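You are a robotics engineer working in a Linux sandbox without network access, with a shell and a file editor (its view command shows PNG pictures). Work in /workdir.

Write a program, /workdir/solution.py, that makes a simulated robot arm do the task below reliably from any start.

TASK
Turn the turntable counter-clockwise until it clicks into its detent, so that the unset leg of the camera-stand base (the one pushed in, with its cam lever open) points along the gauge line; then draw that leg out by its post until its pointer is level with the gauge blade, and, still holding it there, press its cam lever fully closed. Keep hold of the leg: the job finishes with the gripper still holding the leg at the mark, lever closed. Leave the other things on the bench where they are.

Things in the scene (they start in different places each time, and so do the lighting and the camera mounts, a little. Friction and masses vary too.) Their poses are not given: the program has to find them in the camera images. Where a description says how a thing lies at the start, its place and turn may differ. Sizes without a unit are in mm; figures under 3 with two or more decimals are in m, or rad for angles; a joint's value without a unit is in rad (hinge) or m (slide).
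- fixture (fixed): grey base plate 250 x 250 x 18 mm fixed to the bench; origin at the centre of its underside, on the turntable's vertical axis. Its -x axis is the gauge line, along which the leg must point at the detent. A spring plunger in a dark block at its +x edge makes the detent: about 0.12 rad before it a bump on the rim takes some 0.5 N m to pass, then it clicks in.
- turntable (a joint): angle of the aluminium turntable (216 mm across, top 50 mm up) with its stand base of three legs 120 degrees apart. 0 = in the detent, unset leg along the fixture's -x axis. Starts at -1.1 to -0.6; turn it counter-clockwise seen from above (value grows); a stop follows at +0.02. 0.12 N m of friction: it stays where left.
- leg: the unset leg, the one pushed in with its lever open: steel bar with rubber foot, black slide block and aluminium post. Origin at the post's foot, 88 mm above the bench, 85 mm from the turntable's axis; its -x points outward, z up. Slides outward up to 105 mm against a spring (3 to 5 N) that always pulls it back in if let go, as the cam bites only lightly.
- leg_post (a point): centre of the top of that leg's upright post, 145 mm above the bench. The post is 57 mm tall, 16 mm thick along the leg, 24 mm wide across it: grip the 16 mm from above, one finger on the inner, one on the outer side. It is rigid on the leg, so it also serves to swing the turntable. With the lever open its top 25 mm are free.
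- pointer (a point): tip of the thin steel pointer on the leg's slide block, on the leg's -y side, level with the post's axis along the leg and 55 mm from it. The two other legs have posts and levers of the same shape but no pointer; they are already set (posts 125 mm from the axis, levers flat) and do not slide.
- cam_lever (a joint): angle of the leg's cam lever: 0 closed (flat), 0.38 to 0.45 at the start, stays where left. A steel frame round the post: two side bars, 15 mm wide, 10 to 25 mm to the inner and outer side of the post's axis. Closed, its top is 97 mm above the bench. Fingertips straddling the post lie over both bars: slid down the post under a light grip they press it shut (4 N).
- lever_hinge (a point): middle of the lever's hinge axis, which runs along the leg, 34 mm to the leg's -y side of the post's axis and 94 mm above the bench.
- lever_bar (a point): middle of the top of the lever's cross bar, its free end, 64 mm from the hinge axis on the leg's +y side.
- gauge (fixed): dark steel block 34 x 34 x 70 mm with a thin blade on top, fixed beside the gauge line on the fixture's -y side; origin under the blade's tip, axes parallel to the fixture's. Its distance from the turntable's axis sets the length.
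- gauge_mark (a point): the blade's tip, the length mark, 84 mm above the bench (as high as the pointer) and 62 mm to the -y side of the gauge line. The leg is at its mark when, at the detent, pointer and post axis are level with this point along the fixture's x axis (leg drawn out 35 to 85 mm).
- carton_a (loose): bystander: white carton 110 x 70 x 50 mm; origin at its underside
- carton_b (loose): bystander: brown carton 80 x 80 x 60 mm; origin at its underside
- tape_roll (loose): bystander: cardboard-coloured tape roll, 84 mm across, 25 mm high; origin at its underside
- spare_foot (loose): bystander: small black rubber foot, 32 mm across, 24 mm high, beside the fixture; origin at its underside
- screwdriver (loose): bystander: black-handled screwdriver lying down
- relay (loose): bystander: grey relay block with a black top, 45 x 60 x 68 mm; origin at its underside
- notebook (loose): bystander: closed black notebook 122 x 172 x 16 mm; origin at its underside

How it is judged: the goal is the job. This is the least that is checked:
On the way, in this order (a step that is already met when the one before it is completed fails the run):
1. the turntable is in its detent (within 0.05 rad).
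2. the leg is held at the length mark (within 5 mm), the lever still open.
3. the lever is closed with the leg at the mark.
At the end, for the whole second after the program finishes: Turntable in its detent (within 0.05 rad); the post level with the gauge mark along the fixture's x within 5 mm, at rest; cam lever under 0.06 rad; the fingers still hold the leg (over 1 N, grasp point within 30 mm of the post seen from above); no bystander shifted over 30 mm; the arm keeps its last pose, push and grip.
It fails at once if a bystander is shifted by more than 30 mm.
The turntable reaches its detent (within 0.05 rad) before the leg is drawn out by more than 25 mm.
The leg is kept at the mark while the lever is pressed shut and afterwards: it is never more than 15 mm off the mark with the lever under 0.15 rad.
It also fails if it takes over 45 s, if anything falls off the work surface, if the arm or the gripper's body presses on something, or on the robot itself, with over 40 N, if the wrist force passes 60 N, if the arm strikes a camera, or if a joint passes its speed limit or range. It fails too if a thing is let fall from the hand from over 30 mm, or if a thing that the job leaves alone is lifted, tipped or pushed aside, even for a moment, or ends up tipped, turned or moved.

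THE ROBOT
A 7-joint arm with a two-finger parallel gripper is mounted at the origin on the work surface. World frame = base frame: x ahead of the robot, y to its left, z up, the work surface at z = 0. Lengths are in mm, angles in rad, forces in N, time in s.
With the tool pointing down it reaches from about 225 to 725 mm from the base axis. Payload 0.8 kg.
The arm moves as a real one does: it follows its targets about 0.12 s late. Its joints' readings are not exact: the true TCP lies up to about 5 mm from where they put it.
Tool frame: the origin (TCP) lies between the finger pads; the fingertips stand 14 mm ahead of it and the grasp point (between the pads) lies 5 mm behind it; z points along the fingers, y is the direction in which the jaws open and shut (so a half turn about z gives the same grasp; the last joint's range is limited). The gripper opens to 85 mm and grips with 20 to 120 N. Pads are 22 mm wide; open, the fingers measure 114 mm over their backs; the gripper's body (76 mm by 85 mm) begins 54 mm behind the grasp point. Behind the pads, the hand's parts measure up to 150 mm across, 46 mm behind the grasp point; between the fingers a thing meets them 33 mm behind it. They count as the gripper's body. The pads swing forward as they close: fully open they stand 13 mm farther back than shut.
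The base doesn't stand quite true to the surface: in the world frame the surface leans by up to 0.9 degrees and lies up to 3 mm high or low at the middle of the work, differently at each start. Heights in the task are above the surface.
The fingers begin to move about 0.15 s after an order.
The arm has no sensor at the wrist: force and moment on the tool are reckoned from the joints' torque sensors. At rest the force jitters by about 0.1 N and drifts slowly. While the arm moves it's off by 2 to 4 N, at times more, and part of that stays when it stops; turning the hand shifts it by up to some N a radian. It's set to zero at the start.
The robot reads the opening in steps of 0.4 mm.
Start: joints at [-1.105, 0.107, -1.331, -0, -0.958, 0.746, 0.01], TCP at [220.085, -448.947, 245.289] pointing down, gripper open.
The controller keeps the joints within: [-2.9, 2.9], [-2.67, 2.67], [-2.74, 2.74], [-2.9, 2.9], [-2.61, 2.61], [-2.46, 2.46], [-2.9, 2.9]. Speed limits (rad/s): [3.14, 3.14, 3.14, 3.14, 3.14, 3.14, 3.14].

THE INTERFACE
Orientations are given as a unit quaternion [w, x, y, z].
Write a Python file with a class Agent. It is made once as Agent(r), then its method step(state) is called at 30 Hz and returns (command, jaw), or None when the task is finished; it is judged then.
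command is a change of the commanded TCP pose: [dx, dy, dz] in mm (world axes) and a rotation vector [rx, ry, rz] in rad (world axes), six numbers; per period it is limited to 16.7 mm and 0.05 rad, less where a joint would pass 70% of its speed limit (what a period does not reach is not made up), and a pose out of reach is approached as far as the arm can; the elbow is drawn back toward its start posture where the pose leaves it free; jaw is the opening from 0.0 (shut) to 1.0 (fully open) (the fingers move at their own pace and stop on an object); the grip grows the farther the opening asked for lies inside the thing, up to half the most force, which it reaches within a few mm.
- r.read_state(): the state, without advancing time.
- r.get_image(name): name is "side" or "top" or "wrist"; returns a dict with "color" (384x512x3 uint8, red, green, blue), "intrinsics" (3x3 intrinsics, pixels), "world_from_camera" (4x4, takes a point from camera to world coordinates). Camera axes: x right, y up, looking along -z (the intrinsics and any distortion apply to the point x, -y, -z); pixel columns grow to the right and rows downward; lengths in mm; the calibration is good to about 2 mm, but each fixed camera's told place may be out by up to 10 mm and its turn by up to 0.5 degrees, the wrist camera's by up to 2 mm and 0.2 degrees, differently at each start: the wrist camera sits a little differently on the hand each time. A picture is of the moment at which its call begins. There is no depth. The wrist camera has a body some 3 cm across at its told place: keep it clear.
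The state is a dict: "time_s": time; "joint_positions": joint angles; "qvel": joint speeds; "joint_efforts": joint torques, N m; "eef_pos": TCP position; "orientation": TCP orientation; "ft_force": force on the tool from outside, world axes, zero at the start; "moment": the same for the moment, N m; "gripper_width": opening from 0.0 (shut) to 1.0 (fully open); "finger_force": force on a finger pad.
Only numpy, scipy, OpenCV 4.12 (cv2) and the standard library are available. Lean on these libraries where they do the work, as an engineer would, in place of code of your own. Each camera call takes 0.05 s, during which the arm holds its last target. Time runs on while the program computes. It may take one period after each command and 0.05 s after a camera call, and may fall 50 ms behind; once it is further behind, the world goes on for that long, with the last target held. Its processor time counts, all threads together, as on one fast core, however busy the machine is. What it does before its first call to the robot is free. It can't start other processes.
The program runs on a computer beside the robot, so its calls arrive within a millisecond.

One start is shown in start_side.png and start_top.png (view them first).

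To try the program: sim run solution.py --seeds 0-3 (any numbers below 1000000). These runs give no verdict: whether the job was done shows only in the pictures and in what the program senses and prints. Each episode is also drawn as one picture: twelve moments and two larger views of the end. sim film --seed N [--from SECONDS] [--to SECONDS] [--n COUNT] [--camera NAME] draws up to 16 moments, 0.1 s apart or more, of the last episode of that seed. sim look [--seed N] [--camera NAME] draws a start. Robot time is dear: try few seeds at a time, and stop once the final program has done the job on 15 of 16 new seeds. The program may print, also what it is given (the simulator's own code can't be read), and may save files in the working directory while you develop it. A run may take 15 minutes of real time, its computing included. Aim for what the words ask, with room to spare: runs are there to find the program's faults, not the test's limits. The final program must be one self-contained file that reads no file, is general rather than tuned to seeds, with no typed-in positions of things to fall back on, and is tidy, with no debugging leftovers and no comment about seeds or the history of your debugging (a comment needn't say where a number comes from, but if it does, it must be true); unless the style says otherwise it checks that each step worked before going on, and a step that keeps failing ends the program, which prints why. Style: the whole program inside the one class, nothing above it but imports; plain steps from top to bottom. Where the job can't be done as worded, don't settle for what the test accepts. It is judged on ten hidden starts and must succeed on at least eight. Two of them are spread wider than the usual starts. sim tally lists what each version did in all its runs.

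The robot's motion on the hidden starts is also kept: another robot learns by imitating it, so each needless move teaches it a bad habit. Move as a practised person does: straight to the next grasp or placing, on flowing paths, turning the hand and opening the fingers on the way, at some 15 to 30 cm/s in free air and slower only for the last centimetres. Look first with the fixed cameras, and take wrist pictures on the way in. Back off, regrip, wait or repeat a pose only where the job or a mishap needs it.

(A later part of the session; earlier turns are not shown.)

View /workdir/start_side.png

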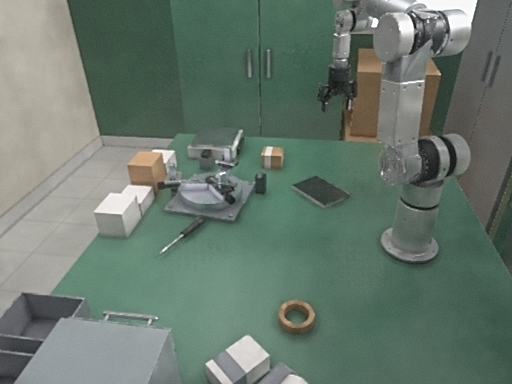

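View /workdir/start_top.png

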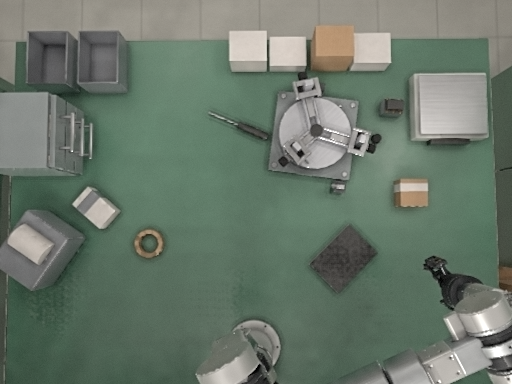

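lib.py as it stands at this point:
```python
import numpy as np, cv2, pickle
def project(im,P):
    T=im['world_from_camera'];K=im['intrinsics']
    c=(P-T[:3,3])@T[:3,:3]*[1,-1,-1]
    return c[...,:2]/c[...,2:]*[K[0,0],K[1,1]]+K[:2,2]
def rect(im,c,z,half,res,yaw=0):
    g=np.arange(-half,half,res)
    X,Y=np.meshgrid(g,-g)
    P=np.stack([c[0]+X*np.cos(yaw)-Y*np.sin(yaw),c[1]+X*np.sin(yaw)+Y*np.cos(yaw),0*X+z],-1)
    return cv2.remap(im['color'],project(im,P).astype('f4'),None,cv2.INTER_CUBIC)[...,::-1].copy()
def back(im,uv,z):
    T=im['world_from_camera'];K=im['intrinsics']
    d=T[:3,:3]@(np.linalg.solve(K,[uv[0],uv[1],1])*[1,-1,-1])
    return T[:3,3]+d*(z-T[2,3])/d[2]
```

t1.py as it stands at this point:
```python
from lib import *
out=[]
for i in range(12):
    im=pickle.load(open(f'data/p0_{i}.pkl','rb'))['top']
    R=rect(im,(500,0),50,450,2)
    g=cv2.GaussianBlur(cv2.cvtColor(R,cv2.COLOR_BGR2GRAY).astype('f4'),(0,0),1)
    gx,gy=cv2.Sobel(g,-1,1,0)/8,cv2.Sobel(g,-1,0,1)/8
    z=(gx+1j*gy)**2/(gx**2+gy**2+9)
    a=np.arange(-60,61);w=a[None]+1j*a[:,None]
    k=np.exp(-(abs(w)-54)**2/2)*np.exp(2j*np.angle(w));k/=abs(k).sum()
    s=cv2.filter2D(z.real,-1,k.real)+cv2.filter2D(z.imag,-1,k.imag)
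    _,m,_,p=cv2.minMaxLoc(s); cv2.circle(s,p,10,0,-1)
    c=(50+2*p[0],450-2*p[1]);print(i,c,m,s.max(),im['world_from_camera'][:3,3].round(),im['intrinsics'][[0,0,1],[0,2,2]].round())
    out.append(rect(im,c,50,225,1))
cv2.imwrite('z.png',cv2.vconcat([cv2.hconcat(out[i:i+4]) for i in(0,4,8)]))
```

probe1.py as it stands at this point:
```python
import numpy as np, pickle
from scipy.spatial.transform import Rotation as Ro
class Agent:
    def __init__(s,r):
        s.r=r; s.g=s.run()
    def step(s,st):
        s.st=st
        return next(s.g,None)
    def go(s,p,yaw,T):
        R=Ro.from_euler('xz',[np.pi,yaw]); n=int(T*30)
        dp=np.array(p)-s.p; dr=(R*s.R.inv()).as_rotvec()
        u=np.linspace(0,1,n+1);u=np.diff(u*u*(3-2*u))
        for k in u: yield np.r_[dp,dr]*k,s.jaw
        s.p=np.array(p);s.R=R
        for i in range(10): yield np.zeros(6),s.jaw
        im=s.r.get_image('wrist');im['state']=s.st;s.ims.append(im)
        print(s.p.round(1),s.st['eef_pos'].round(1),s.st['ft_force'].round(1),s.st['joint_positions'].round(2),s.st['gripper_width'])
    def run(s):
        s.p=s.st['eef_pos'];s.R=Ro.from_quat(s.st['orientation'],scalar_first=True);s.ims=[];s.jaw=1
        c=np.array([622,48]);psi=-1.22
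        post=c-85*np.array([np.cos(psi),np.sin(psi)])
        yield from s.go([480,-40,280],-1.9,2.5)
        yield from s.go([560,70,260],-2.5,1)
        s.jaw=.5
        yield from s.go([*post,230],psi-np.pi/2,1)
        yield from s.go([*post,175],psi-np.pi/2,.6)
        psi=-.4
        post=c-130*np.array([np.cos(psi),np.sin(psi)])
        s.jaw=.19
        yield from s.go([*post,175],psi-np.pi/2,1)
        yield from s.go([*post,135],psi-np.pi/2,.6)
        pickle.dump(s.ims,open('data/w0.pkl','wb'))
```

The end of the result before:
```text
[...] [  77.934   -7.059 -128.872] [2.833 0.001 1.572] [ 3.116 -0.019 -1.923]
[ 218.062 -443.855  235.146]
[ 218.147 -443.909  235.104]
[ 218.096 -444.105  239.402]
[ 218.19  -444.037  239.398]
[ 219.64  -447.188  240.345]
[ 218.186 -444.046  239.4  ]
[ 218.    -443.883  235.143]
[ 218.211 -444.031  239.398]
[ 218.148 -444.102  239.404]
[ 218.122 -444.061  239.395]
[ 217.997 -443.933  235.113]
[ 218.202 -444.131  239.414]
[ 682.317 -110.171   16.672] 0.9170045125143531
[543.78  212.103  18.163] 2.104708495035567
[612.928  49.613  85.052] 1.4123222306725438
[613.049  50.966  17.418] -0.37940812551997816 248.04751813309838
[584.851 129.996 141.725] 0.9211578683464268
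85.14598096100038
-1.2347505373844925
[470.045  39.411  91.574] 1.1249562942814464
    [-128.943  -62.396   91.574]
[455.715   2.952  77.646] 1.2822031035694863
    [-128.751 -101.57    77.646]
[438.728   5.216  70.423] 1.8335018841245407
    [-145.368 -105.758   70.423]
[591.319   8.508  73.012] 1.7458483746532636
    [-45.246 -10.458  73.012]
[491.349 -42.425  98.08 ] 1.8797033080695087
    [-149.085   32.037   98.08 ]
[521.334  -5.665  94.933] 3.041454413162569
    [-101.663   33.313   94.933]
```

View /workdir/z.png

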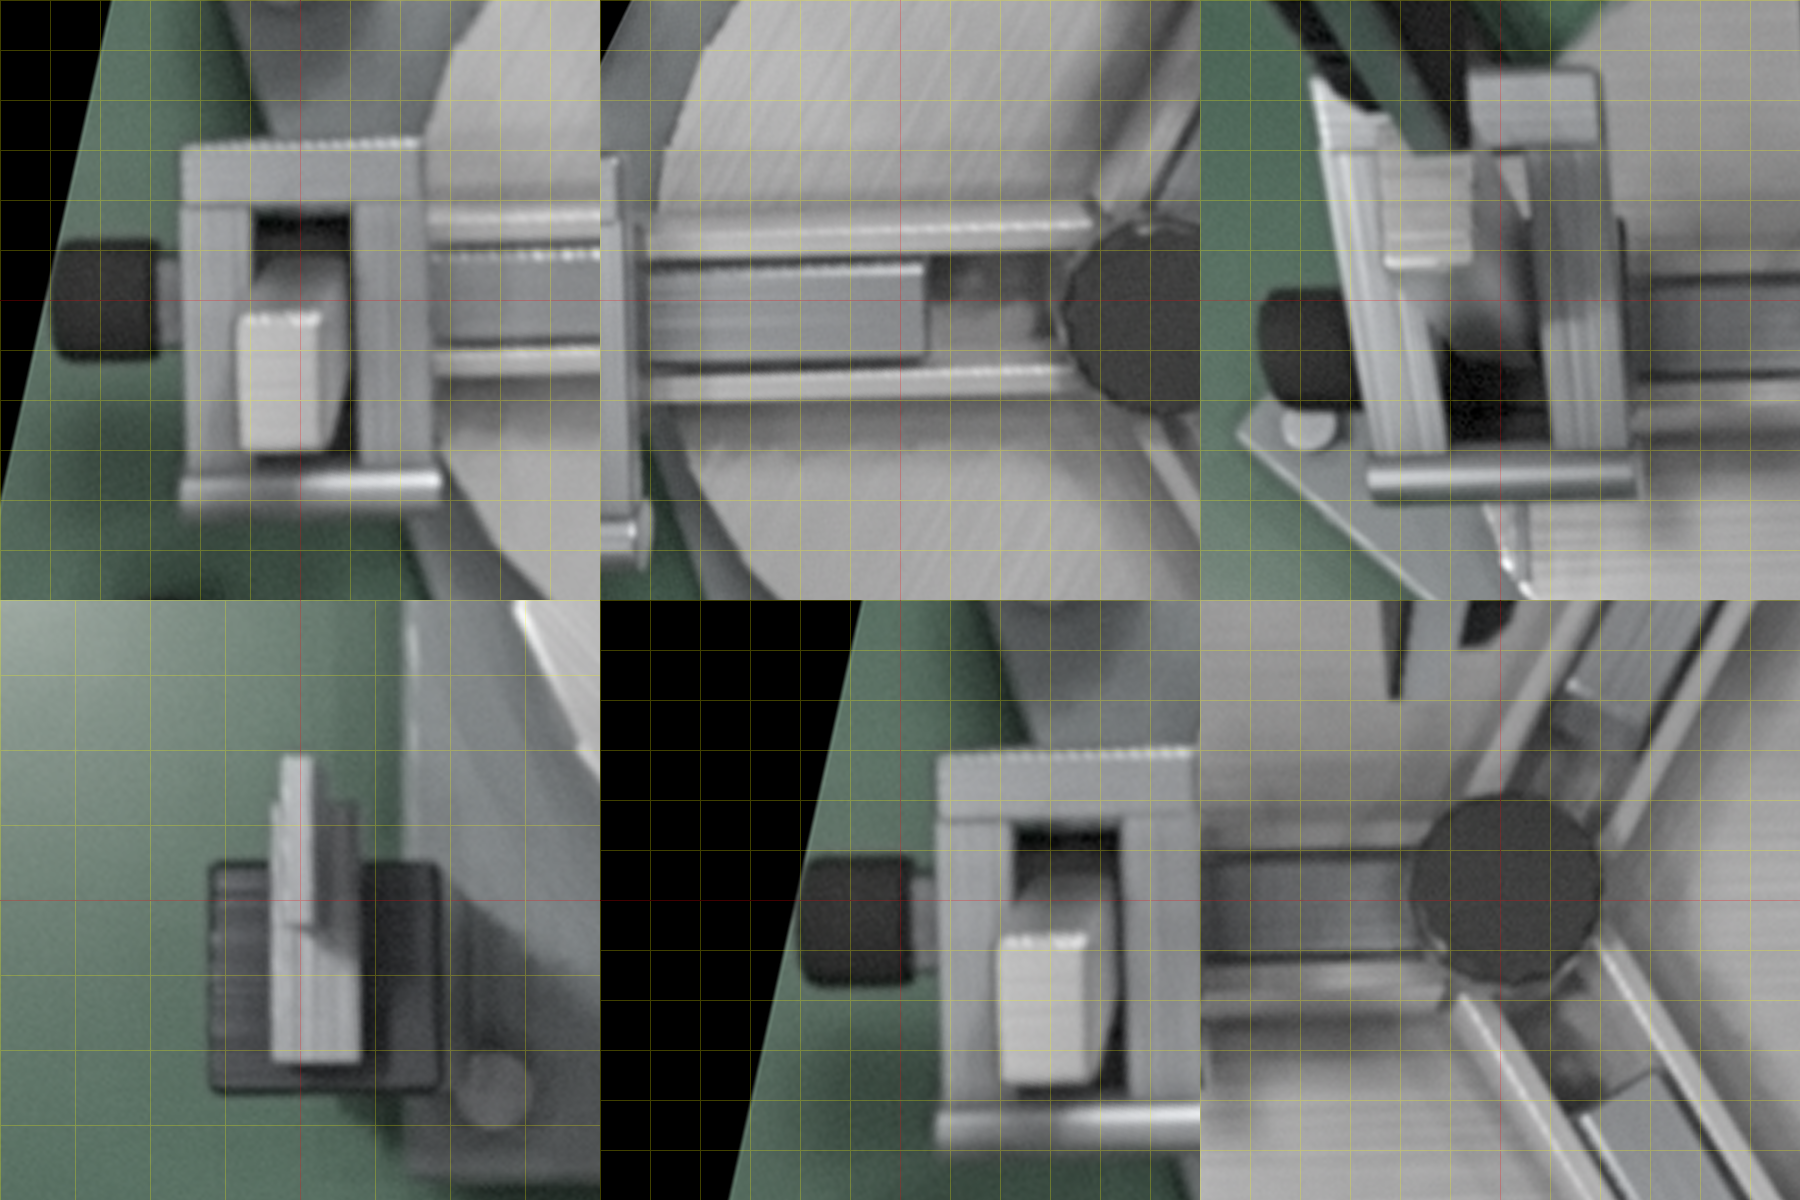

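```bash
cd /workdir; cat > vis.py <<'E'
import cv2
import numpy as np
from scipy.ndimage import map_coordinates
from scipy.optimize import least_squares
from scipy.spatial.transform import Rotation


class Agent:
    X, Y, Z, LEAN_X, LEAN_Y, YAW, HEADING, REACH, LEVER, MARK = range(10)
    PLATE, GAUGE, RAILS, LEGS, LEVERS, HAND = 0, 1, (2, 3, 4), (5, 6, 7), (8, 9, 10), 11

    def build_model(self):
        boxes = [(self.PLATE, (-125, -125, 0), (125, 125, 18)),
                 (self.GAUGE, (-17, -47, 0), (17, -13, 70)),
                 (self.GAUGE, (-6, -41, 70), (6, -5, 78)),
                 (self.GAUGE, (-2, -22, 78), (2, 0, 90))]
        for rails, leg, lever in zip(self.RAILS, self.LEGS, self.LEVERS):
            boxes += [(rails, (-108, 11, 50), (-16, 17, 74)),
                      (rails, (-108, -17, 50), (-16, -11, 74)),
                      (leg, (-50, -12, 60), (-28, 12, 68)),
                      (leg, (-8, -12, 88), (8, 12, 145)),
                      (lever, (-25, 0, -3), (-10, 52, 3)),
                      (lever, (10, 0, -3), (25, 52, 3)),
                      (lever, (-25, 52, -3), (25, 64, 3))]
        edges = []
        for part, (x0, y0, _), (x1, y1, z) in boxes:
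            corners = np.array([(x0, y0, z), (x1, y0, z), (x1, y1, z), (x0, y1, z)], float)
            for a, b in zip(corners, np.roll(corners, -1, 0)):
                length = np.linalg.norm(b - a)
                if length > 15:
                    n = int(length / (8 if part == self.PLATE else 4))
                    edges += [(part, a + (b - a) * (i + 0.5) / n, (b - a) / length) for i in range(n)]
        for radius, z, n in ((108, 50, 120), (19.5, 84, 30)):
            for a in np.linspace(0, 2 * np.pi, n, endpoint=False):
                edges.append((self.PLATE, (radius * np.cos(a), radius * np.sin(a), z), (-np.sin(a), np.cos(a), 0)))
        self.boxes = boxes
        self.edge_part, self.edge_point, self.edge_along = map(np.array, zip(*edges))

    @staticmethod
    def frame(origin=(0, 0, 0), turn=(0, 0, 0)):
        pose = np.eye(4)
        pose[:3, :3] = cv2.Rodrigues(np.array(turn, float))[0]
        pose[:3, 3] = origin
        return pose

    def part_frames(self, scene):
        bench = self.frame(scene[:3], (scene[self.LEAN_X], scene[self.LEAN_Y], 0))
        plate = bench @ self.frame(turn=(0, 0, scene[self.YAW]))
        gauge = plate @ self.frame((-scene[self.MARK], -62, 0))
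        rails = [bench @ self.frame(turn=(0, 0, scene[self.HEADING] + k * 2 * np.pi / 3)) for k in range(3)]
        legs = [f @ self.frame((-reach, 0, 0)) for f, reach in zip(rails, (scene[self.REACH], 125, 125))]
        levers = [f @ self.frame((0, -34, 94), (a, 0, 0)) for f, a in zip(legs, (scene[self.LEVER], 0, 0))]
        return np.array([plate, gauge, *rails, *legs, *levers])

    def model_edges(self, scene, chosen=slice(None)):
        f = self.part_frames(scene)[self.edge_part[chosen]]
        return (np.einsum("nij,nj->ni", f[:, :3, :3], self.edge_point[chosen]) + f[:, :3, 3],
                np.einsum("nij,nj->ni", f[:, :3, :3], self.edge_along[chosen]))

    @staticmethod
    def project(picture, points):
        pose, k = picture["world_from_camera"], picture["intrinsics"]
        p = (points - pose[:3, 3]) @ (pose[:3, :3] * (1, -1, -1)) @ k.T
        return p[..., :2] / p[..., 2:]

    def project_edges(self, picture, points, along):
        pixels = self.project(picture, points)
        normals = (self.project(picture, points + along) - pixels)[..., ::-1] * (1, -1)
        return pixels, normals / np.linalg.norm(normals, axis=-1, keepdims=True)

    @staticmethod
    def sample(image, pixels):
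        return cv2.remap(image, pixels.astype(np.float32), None, cv2.INTER_LINEAR)

    def prepare(self, picture):
        grey = np.sqrt(picture["color"][..., 0] * np.float32(128))
        grey = cv2.GaussianBlur(grey, (0, 0), 0.7)
        gx, gy = cv2.Scharr(grey, -1, 1, 0, scale=1 / 32), cv2.Scharr(grey, -1, 0, 1, scale=1 / 32)
        picture["gradient"] = cv2.merge([gx, gy])
        picture["edge_turn"] = cv2.merge([gx * gx - gy * gy, 2 * gx * gy]) / (gx * gx + gy * gy + 16)[..., None]
        return picture

    def visible(self, picture, scene):
        points, _ = self.model_edges(scene)
        pixels = self.project(picture, points)
        seen = np.all((pixels > 4) & (pixels < np.array(picture["color"].shape[1::-1]) - 5), axis=1)
        gap = self.state["gripper_width"] * 85 / 2
        hand = self.frame(self.state["eef_pos"], Rotation.from_quat(self.state["orientation"], scalar_first=True).as_rotvec())
        fingers = [(self.HAND, (-half, side * inner, -70), (half, side * outer, tip))
                   for side in (-1, 1) for half, inner, outer, tip in ((13, gap - 2, gap + 16, 16), (21, gap - 2, 70, -18))]
        to_part = np.linalg.inv([*self.part_frames(scene), hand])
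        eye = picture["world_from_camera"][:3, 3]
        for part, low, high in self.boxes + fingers:
            turn, shift = to_part[part, :3, :3], to_part[part, :3, 3]
            cuts = (np.array([low, high]) - turn @ eye - shift)[..., None] / (turn @ (points - eye).T)
            enter, leave = cuts.min(0).max(0), cuts.max(0).min(0)
            seen &= (enter > leave) | (enter > 0.999)
        return seen

    def edge_match(self, picture, points, along, blur):
        pixels, n = self.project_edges(picture, points, along)
        field = self.sample(cv2.GaussianBlur(picture["edge_turn"], (0, 0), blur), pixels)
        return np.mean(field[..., 0] * (n[..., 0] ** 2 - n[..., 1] ** 2) + field[..., 1] * 2 * n[..., 0] * n[..., 1], axis=-1)

    def scan(self, picture, scene, index, values, chosen, blur=0.5):
        trials = np.tile(scene, (len(values), 1))
        trials[:, index] = values
        points, along = np.stack([self.model_edges(t, chosen) for t in trials], axis=1)
        self.sc=self.edge_match(picture, points, along, blur)
        return trials[np.argmax(self.sc)]

    def scan_place(self, picture, scene, span, pitch, chosen, blur):
        shifts = np.mgrid[-span:span + 1:pitch, -span:span + 1:pitch, 0:1].reshape(3, -1).T
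        points, along = self.model_edges(scene, chosen)
        self.sc=self.edge_match(picture, points + shifts[:, None], along, blur)
        return np.r_[scene[:3] + shifts[np.argmax(self.sc)], scene[3:]]

    def fit(self, picture, guess, doubt, windows):
        chosen = self.visible(picture, guess)
        doubt = np.array(doubt)
        change = np.zeros(len(guess))
        for window in windows:
            pixels, normals = self.project_edges(picture, *self.model_edges(guess + change * doubt, chosen))
            steps = np.arange(-window, window + 0.01, 0.25)
            line = pixels[:, None] + steps[:, None] * normals[:, None]
            strength = np.abs(np.einsum("nsi,ni->ns", self.sample(picture["gradient"], line), normals))
            peak = (strength[:, 1:-1] > strength[:, :-2]) & (strength[:, 1:-1] >= strength[:, 2:])
            merit = peak * strength[:, 1:-1] * np.exp(-(steps[1:-1] / window) ** 2)
            found = line[np.arange(len(line)), merit.argmax(1) + 1]
            weight = np.clip(merit.max(1) / 6, 0, 1)

            def misses(change):
                points, _ = self.model_edges(guess + change * doubt, chosen)
                return np.sum((self.project(picture, points) - found) * normals, axis=1)

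            change = least_squares(lambda c: np.r_[weight * misses(c), c], change, loss="cauchy",
                                   f_scale=window / 3, max_nfev=4).x
        matched = np.zeros(len(chosen), bool)
        matched[chosen] = (np.abs(misses(change)) < 1.2) & (weight > 0.5)
        self.dbg=(chosen,found,normals,weight)
        return guess + change * doubt, chosen, matched

    def locate(self, picture):
        scene = np.array([500, 0, 0, 0, 0, 0, 0, 85, 0.415, 145.0])
        rim = (self.edge_point[:, 2] == 50) & (np.arange(len(self.edge_part)) % 3 == 0)
        plate = self.edge_part == self.PLATE
        gauge = self.edge_part == self.GAUGE
        scene = self.scan_place(picture, scene, 350, 5, rim, 0.8)
        scene = self.scan_place(picture, scene, 6, 1, plate & (self.edge_point[:, 2] > 18), 0.5)
        scene = self.scan(picture, scene, self.HEADING, np.arange(-np.pi, np.pi, 0.025), ~plate & ~gauge)
        k=self.sc.argmax();print('head',self.sc[k].round(2),np.roll(self.sc,-k)[8:-8].max().round(2),end=' ')
        scene = self.scan(picture, scene, self.YAW, scene[self.HEADING] + 0.85 + np.arange(-np.pi / 4, np.pi / 4, 0.02), plate)
        k=self.sc.argmax();print('yaw',self.sc[k].round(2),np.roll(self.sc,-k)[8:-8].max().round(2),end=' ')
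        scene = self.scan(picture, scene, self.MARK, np.arange(110, 181.0), gauge)
        k=self.sc.argmax();print('mark',self.sc[k].round(2),np.roll(self.sc,-k)[6:-6].max().round(2),end=' ')
        return self.fit(picture, scene, (10, 10, 0.01, 1e-4, 1e-4, 0.1, 0.1, 0.01, 0.02, 5), (2,))
E
cat >> lib.py <<'E'
np.set_printoptions(precision=3,suppress=True,linewidth=200)
def overlay(A,im,q,ch,m,f=1.75):
    R=cv2.resize(im['color'][...,::-1],None,fx=f,fy=f,interpolation=cv2.INTER_CUBIC)
    px=(A.project(im,A.model_edges(q)[0])+.5)*f-.5
    for p,ok in zip(px[ch],m[ch]): cv2.circle(R,(int(p[0]*16),int(p[1]*16)),16,(0,255,255) if ok else (0,0,255),-1,cv2.LINE_AA,4)
    return R
def sheet(a,n,name='z.png'):
    a=list(a)+[0*a[0]]*(-len(a)%n)
    cv2.imwrite(name,cv2.vconcat([cv2.hconcat(a[i:i+n]) for i in range(0,len(a),n)]))
E
cat > t3.py <<'E'
from lib import *
import time
from vis import Agent
A=Agent();A.build_model();print(len(A.edge_part))
for i in range(11,-1,-1):
    d=pickle.load(open(f'data/p0_{i}.pkl','rb'));A.state=d['state'];t=time.process_time()
    q,ch,m=A.locate(A.prepare(d['top']));print(i,q,ch.sum(),m.sum(),round(time.process_time()-t,2))
o=[]
for im in pickle.load(open('data/w0.pkl','rb')):
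    t=time.process_time();A.state=im['state'];A.prepare(im)
    s=A.scan_place(im,q,30,3,A.visible(im,q),1.5)
    s,ch,m=A.fit(im,s,(10,10,5,.01,.01,.05,.05,2,.03,5),(6,3,2));print(s,ch.sum(),m.sum(),time.process_time()-t)
    o.append(overlay(A,im,s,ch,m))
sheet(o,2)
E
OMP_NUM_THREADS=1 python3 t3.py
```

View /workdir/z.png

```text
964
head 0.24 0.12 yaw 0.62 0.42 mark 0.32 0.3 11 [580.371 -89.101  -0.     -0.      0.     -0.377  -1.04   85.      0.39  161.642] 841 598 0.23
head 0.26 0.16 yaw 0.56 0.35 mark 0.44 0.27 10 [595.612 -15.766  -0.     -0.      0.      0.215  -0.887  85.      0.417 133.591] 844 666 0.19
head 0.27 0.17 yaw 0.58 0.39 mark 0.29 0.23 9 [654.824 -73.528  -0.      0.      0.     -0.29   -1.184  85.      0.416 143.123] 850 653 0.16
head 0.27 0.15 yaw 0.63 0.43 mark 0.42 0.33 8 [587.927  92.597  -0.     -0.      0.      0.223  -0.834  85.      0.41  126.227] 840 645 0.16
head 0.28 0.21 yaw 0.62 0.39 mark 0.43 0.41 7 [605.867 100.731   0.      0.     -0.     -0.217  -0.949  85.      0.412 144.507] 826 622 0.17
head 0.23 0.14 yaw 0.56 0.37 mark 0.37 0.29 6 [567.492  31.711  -0.     -0.      0.     -0.099  -0.882  85.      0.416 120.172] 851 611 0.17
head 0.29 0.2 yaw 0.53 0.34 mark 0.37 0.21 5 [588.608 -56.08   -0.      0.      0.     -0.184  -1.261  85.      0.417 166.35 ] 851 656 0.17
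head 0.24 0.14 yaw 0.63 0.45 mark 0.37 0.31 4 [657.414   1.802  -0.     -0.      0.     -0.352  -1.012  85.      0.414 137.086] 837 614 0.17
head 0.24 0.19 yaw 0.59 0.37 mark 0.44 0.31 3 [643.807  24.811   0.      0.     -0.     -0.328  -1.307  85.      0.414 141.665] 825 629 0.17
head 0.26 0.17 yaw 0.53 0.37 mark 0.29 0.2 2 [616.438  48.746  -0.      0.      0.      0.36   -0.485  85.      0.418 153.336] 838 656 0.16
head 0.3 0.19 yaw 0.56 0.34 mark 0.38 0.34 1 [580.034   3.168  -0.     -0.     -0.      0.065  -0.691  85.      0.397 165.469] 843 656 0.16
head 0.28 0.2 yaw 0.59 0.4 mark 0.37 0.2 0 [622.231  48.084   0.      0.     -0.     -0.393  -1.235  85.      0.417 129.617] 821 636 0.16
[612.708  52.087  -0.097   0.015   0.005  -0.377  -1.216  85.421   0.444 129.536] 496 346 0.05424881300000006
[614.204  50.765  -0.377   0.01    0.009  -0.381  -1.214  85.655   0.427 129.301] 640 416 0.0637657599999999
[614.868  50.23   -1.143   0.007   0.008  -0.378  -1.215  85.527   0.426 129.617] 555 351 0.06050776800000035
[614.816  50.274  -1.226   0.006   0.01   -0.378  -1.221  85.158   0.504 129.617] 460 281 0.051815758999999684
[613.554  51.795   0.093   0.014   0.007  -0.384  -1.235  85.      0.417 129.294] 388 217 0.048305178000000115
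[613.233  50.525   1.398   0.008  -0.001  -0.38   -1.216  85.      0.417 129.08 ] 303 166 0.04147831199999974
```

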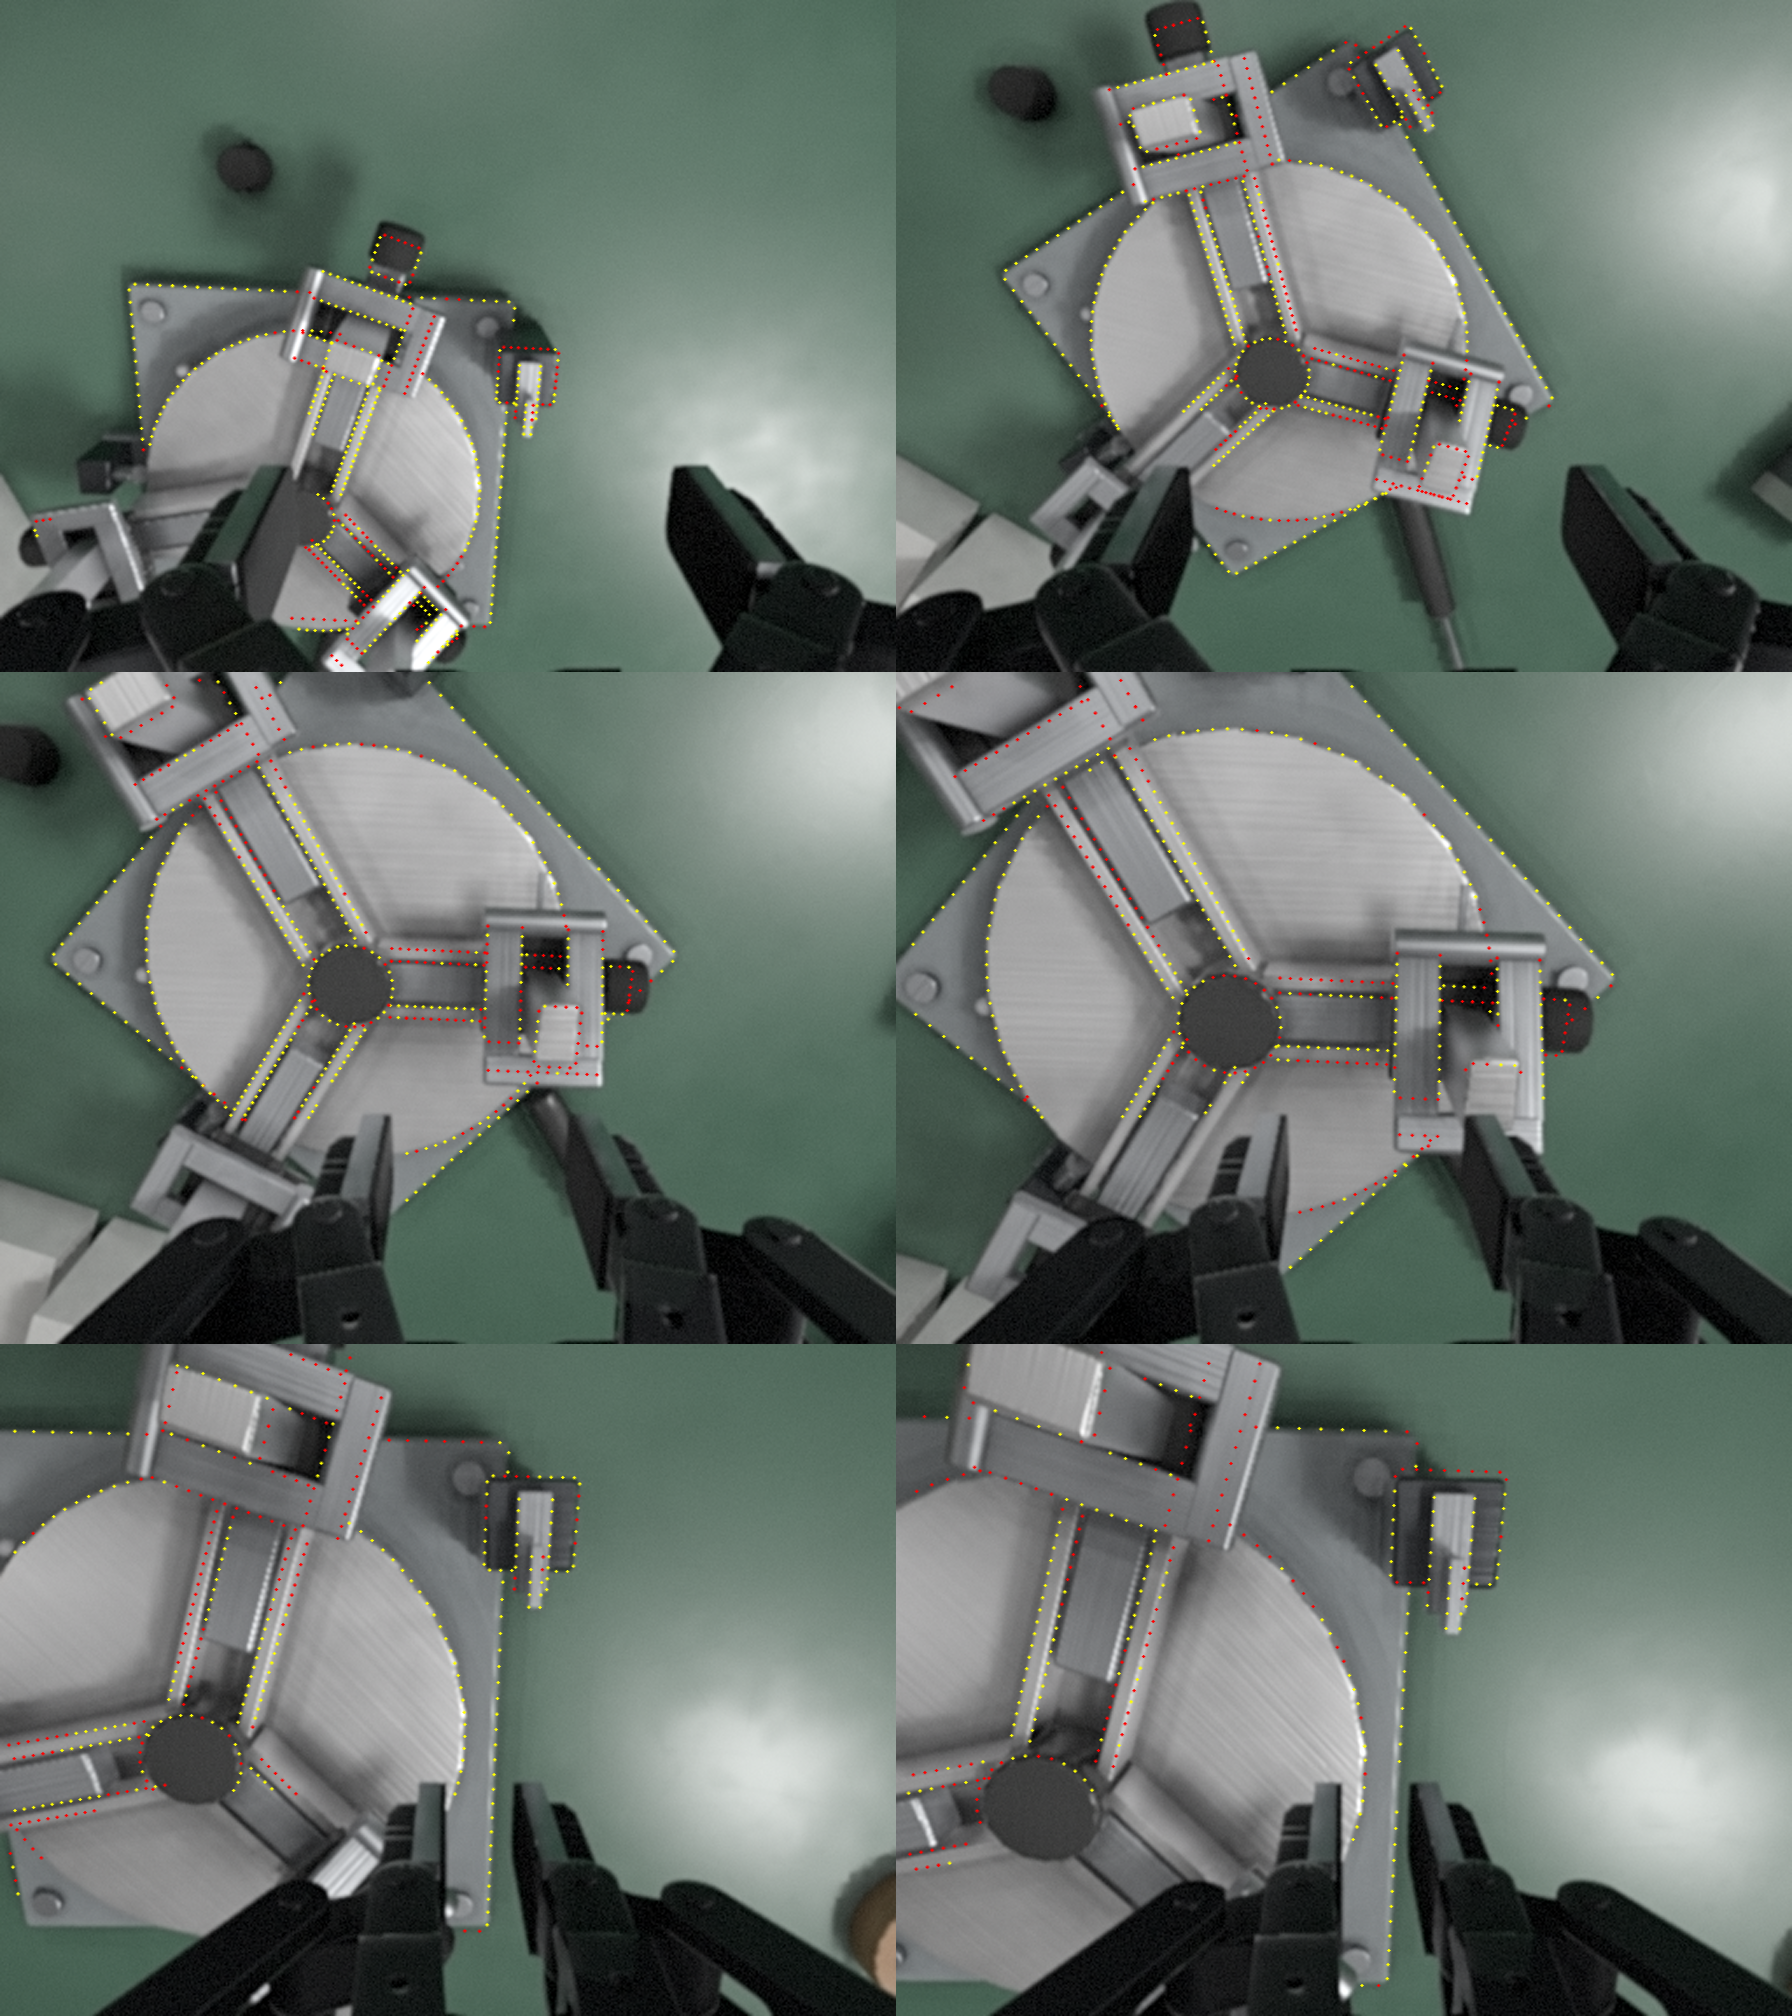

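```bash
cd /workdir; cat > t4.py <<'E'
from lib import *
from vis import Agent
from scipy.optimize import least_squares
import re
src=open('vis.py').read()
D=dict(k1=0,fs=0,cu=0,cv=0,g0=-47,g1=-13,b0=-41,bz=78,bw=6,lz=90,lw=2,ri=11,ro=17,rz=74,f0=-58,f1=-34,fz=66,fw=12,c0=58,c1=70,hr=19.5,hz=84,rr=108)
for a,b in [('(-17, -47, 0), (17, -13, 70)','(-17,g0,0),(17,g1,70)'),('(-6, -41, 70), (6, -5, 78)','(-bw,b0,70),(bw,-5,bz)'),('(-2, -22, 78), (2, 0, 90)','(-lw,-22,78),(lw,0,lz)'),
 ('(-108, 11, 50), (-16, 17, 74)','(-108,ri,50),(-16,ro,rz)'),('(-108, -17, 50), (-16, -11, 74)','(-108,-ro,50),(-16,-ri,rz)'),('(-50, -12, 60), (-28, 12, 68)','(f0,-fw,55),(f1,fw,fz)'),
 (' 52,',' c0,'),(' 64,',' c1,'),('(19.5, 84, 30)','(hr,hz,30)'),('(108, 50, 120)','(rr,50,120)'),('n = int(length / (8 if part == self.PLATE else 4))','n=NN.setdefault(len(edges),int(length/(8 if part==0 else 4)))')]:
    assert a in src,a; src=src.replace(a,b)
G=dict(D,NN={});exec(src,G);A=G['Agent']();A.build_model()
def proj(im,P):
    T=im['world_from_camera'];K=im['intrinsics']
    c=(P-T[:3,3])@T[:3,:3]*[1,-1,-1];n=c[...,:2]/c[...,2:]
    return n*(1+G['k1']*np.minimum((n**2).sum(-1,keepdims=True),1.2))*K[0,0]*(1+G['fs'])+K[:2,2]+[G['cu'],G['cv']]
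A.project=proj
ims=pickle.load(open('data/w0.pkl','rb'))
Q=np.tile([614,50.7,0,.01,.007,-.379,-1.215,85,.42,129.5],(6,1))
for it in range(6):
    obs=[];o=[]
    for i,im in enumerate(ims):
        A.state=im['state'];A.prepare(im)
        s,ch,m=A.fit(im,Q[i],(10,10,5,.01,.01,.05,.05,.01,.003,5),(5 if it<2 else 2.5,));obs.append(A.dbg);o.append(overlay(A,im,s,ch,m))
    def res(x):
        G.update(zip(D,x));A.build_model();n=len(D)
        Q[:]=x[n:n+10];Q[:,7]=85;Q[:,:3]+=x[n+10:].reshape(6,3)
        return np.concatenate([w*((proj(im,A.model_edges(q,ch)[0])-f)*nn).sum(1) for im,q,(ch,f,nn,w) in zip(ims,Q,obs)]+[x[n+10:]*1,.1*(x[:n]-list(D.values()))])
    x=np.r_[list(D.values()),Q[0],np.zeros(18)] if it==0 else r.x
    r=least_squares(res,x,loss='cauchy',f_scale=.7,max_nfev=8,x_scale='jac');res(r.x)
    print(round(r.cost),{k:round(float(v),3) for k,v in zip(D,r.x)})
print(Q);sheet(o,2)
E
OMP_NUM_THREADS=1 python3 t4.py
```

View /workdir/z.png

```text
Traceback (most recent call last):
  File "/workdir/t4.py", line 29, in <module>
    r=least_squares(res,x,loss='cauchy',f_scale=.7,max_nfev=8,x_scale='jac');res(r.x)
  File "/workdir/t4.py", line 27, in res
    return np.concatenate([w*((proj(im,A.model_edges(q,ch)[0])-f)*nn).sum(1) for im,q,(ch,f,nn,w) in zip(ims,Q,obs)]+[x[n+10:]*1,.1*(x[:n]-list(D.values()))])
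                                       ~~~~~~~~~~~~~^^^^^^
  File "<string>", line 56, in model_edges
IndexError: boolean index did not match indexed array along axis 0; size of axis is 1006 but size of corresponding boolean axis is 982
```

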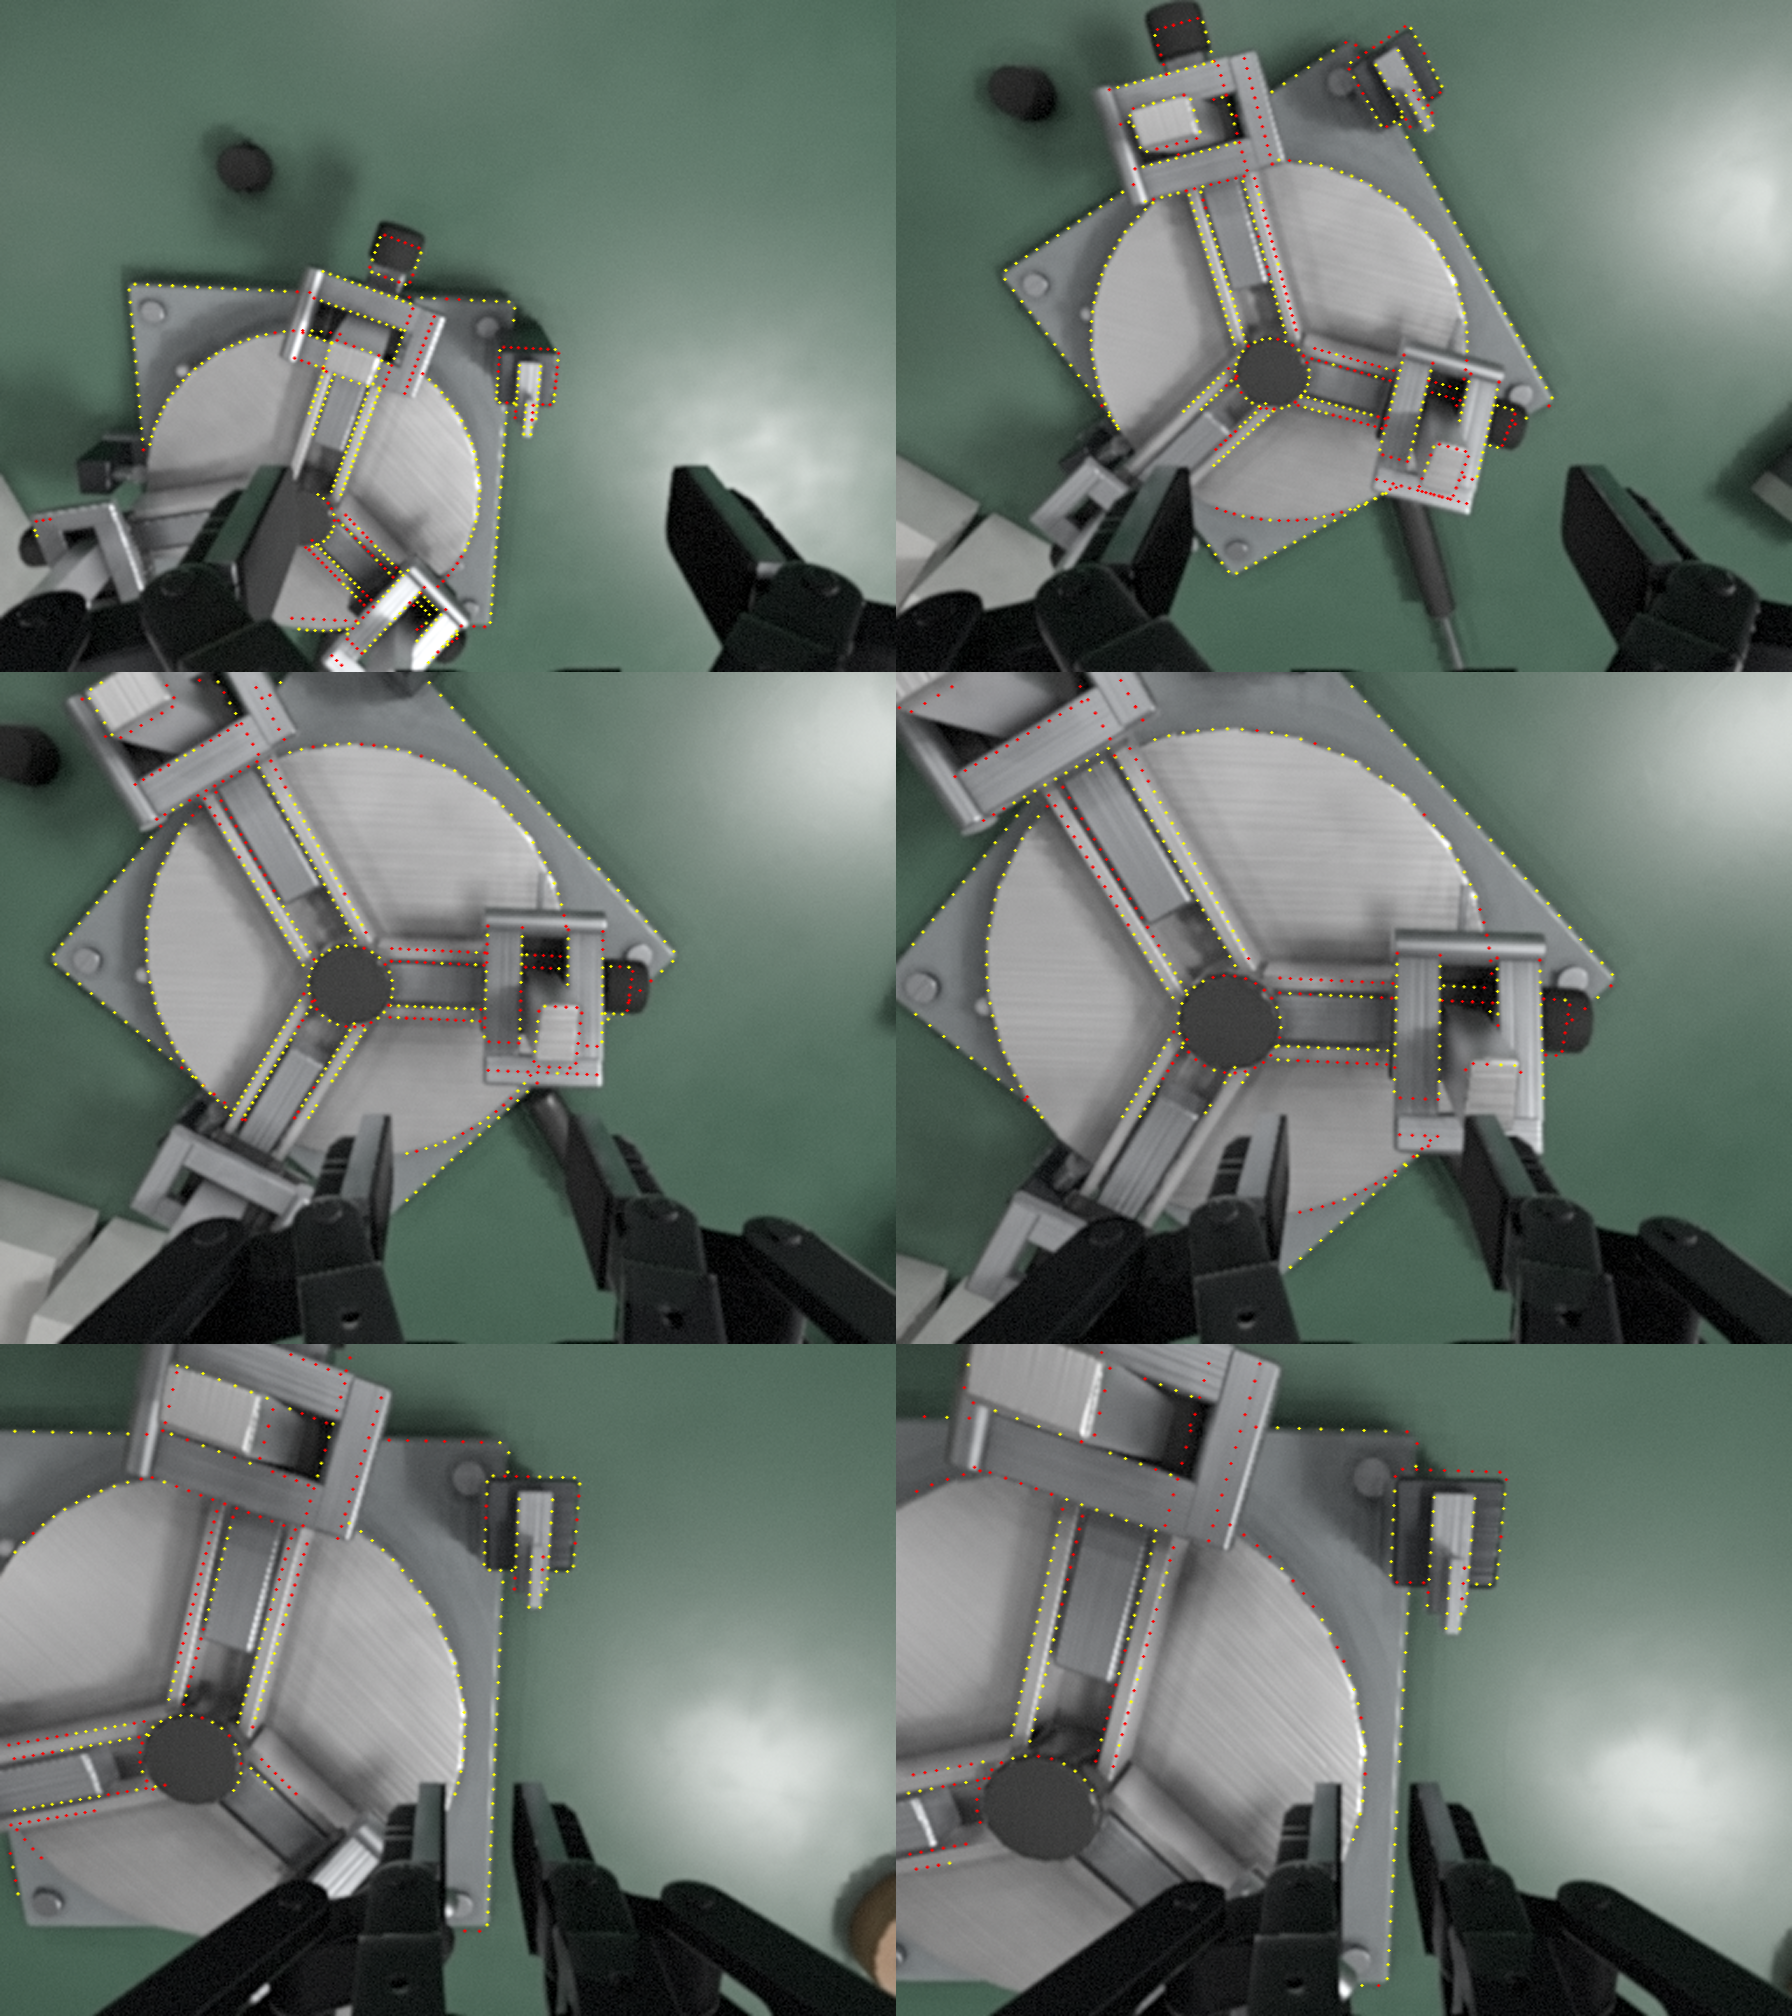

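```bash
cd /workdir; sed -i "s/(' 52,',' c0,'),/(' 52,',' c0,'),('length > 15','length > 18'),/" t4.py; OMP_NUM_THREADS=1 python3 t4.py 2>&1 | tail -15
```

```text
    ~~~~~~~~~~~~~~~~^^
    self.f = self.fun_wrapped(xp_copy(self.x))
             ~~~~~~~~~~~~~~~~^^^^^^^^^^^^^^^^^
    return np.atleast_1d(self.fun(x))
                         ~~~~~~~~^^^
    return self.f(x, *self.args, **self.kwargs)
           ~~~~~~^^^^^^^^^^^^^^^^^^^^^^^^^^^^^^
  File "/workdir/t4.py", line 27, in res
    return np.concatenate([w*((proj(im,A.model_edges(q,ch)[0])-f)*nn).sum(1) for im,q,(ch,f,nn,w) in zip(ims,Q,obs)]+[x[n+10:]*1,.1*(x[:n]-list(D.values()))])
                                       ~~~~~~~~~~~~~^^^^^^
  File "<string>", line 56, in model_edges
IndexError: boolean index did not match indexed array along axis 0; size of axis is 982 but size of corresponding boolean axis is 958
```

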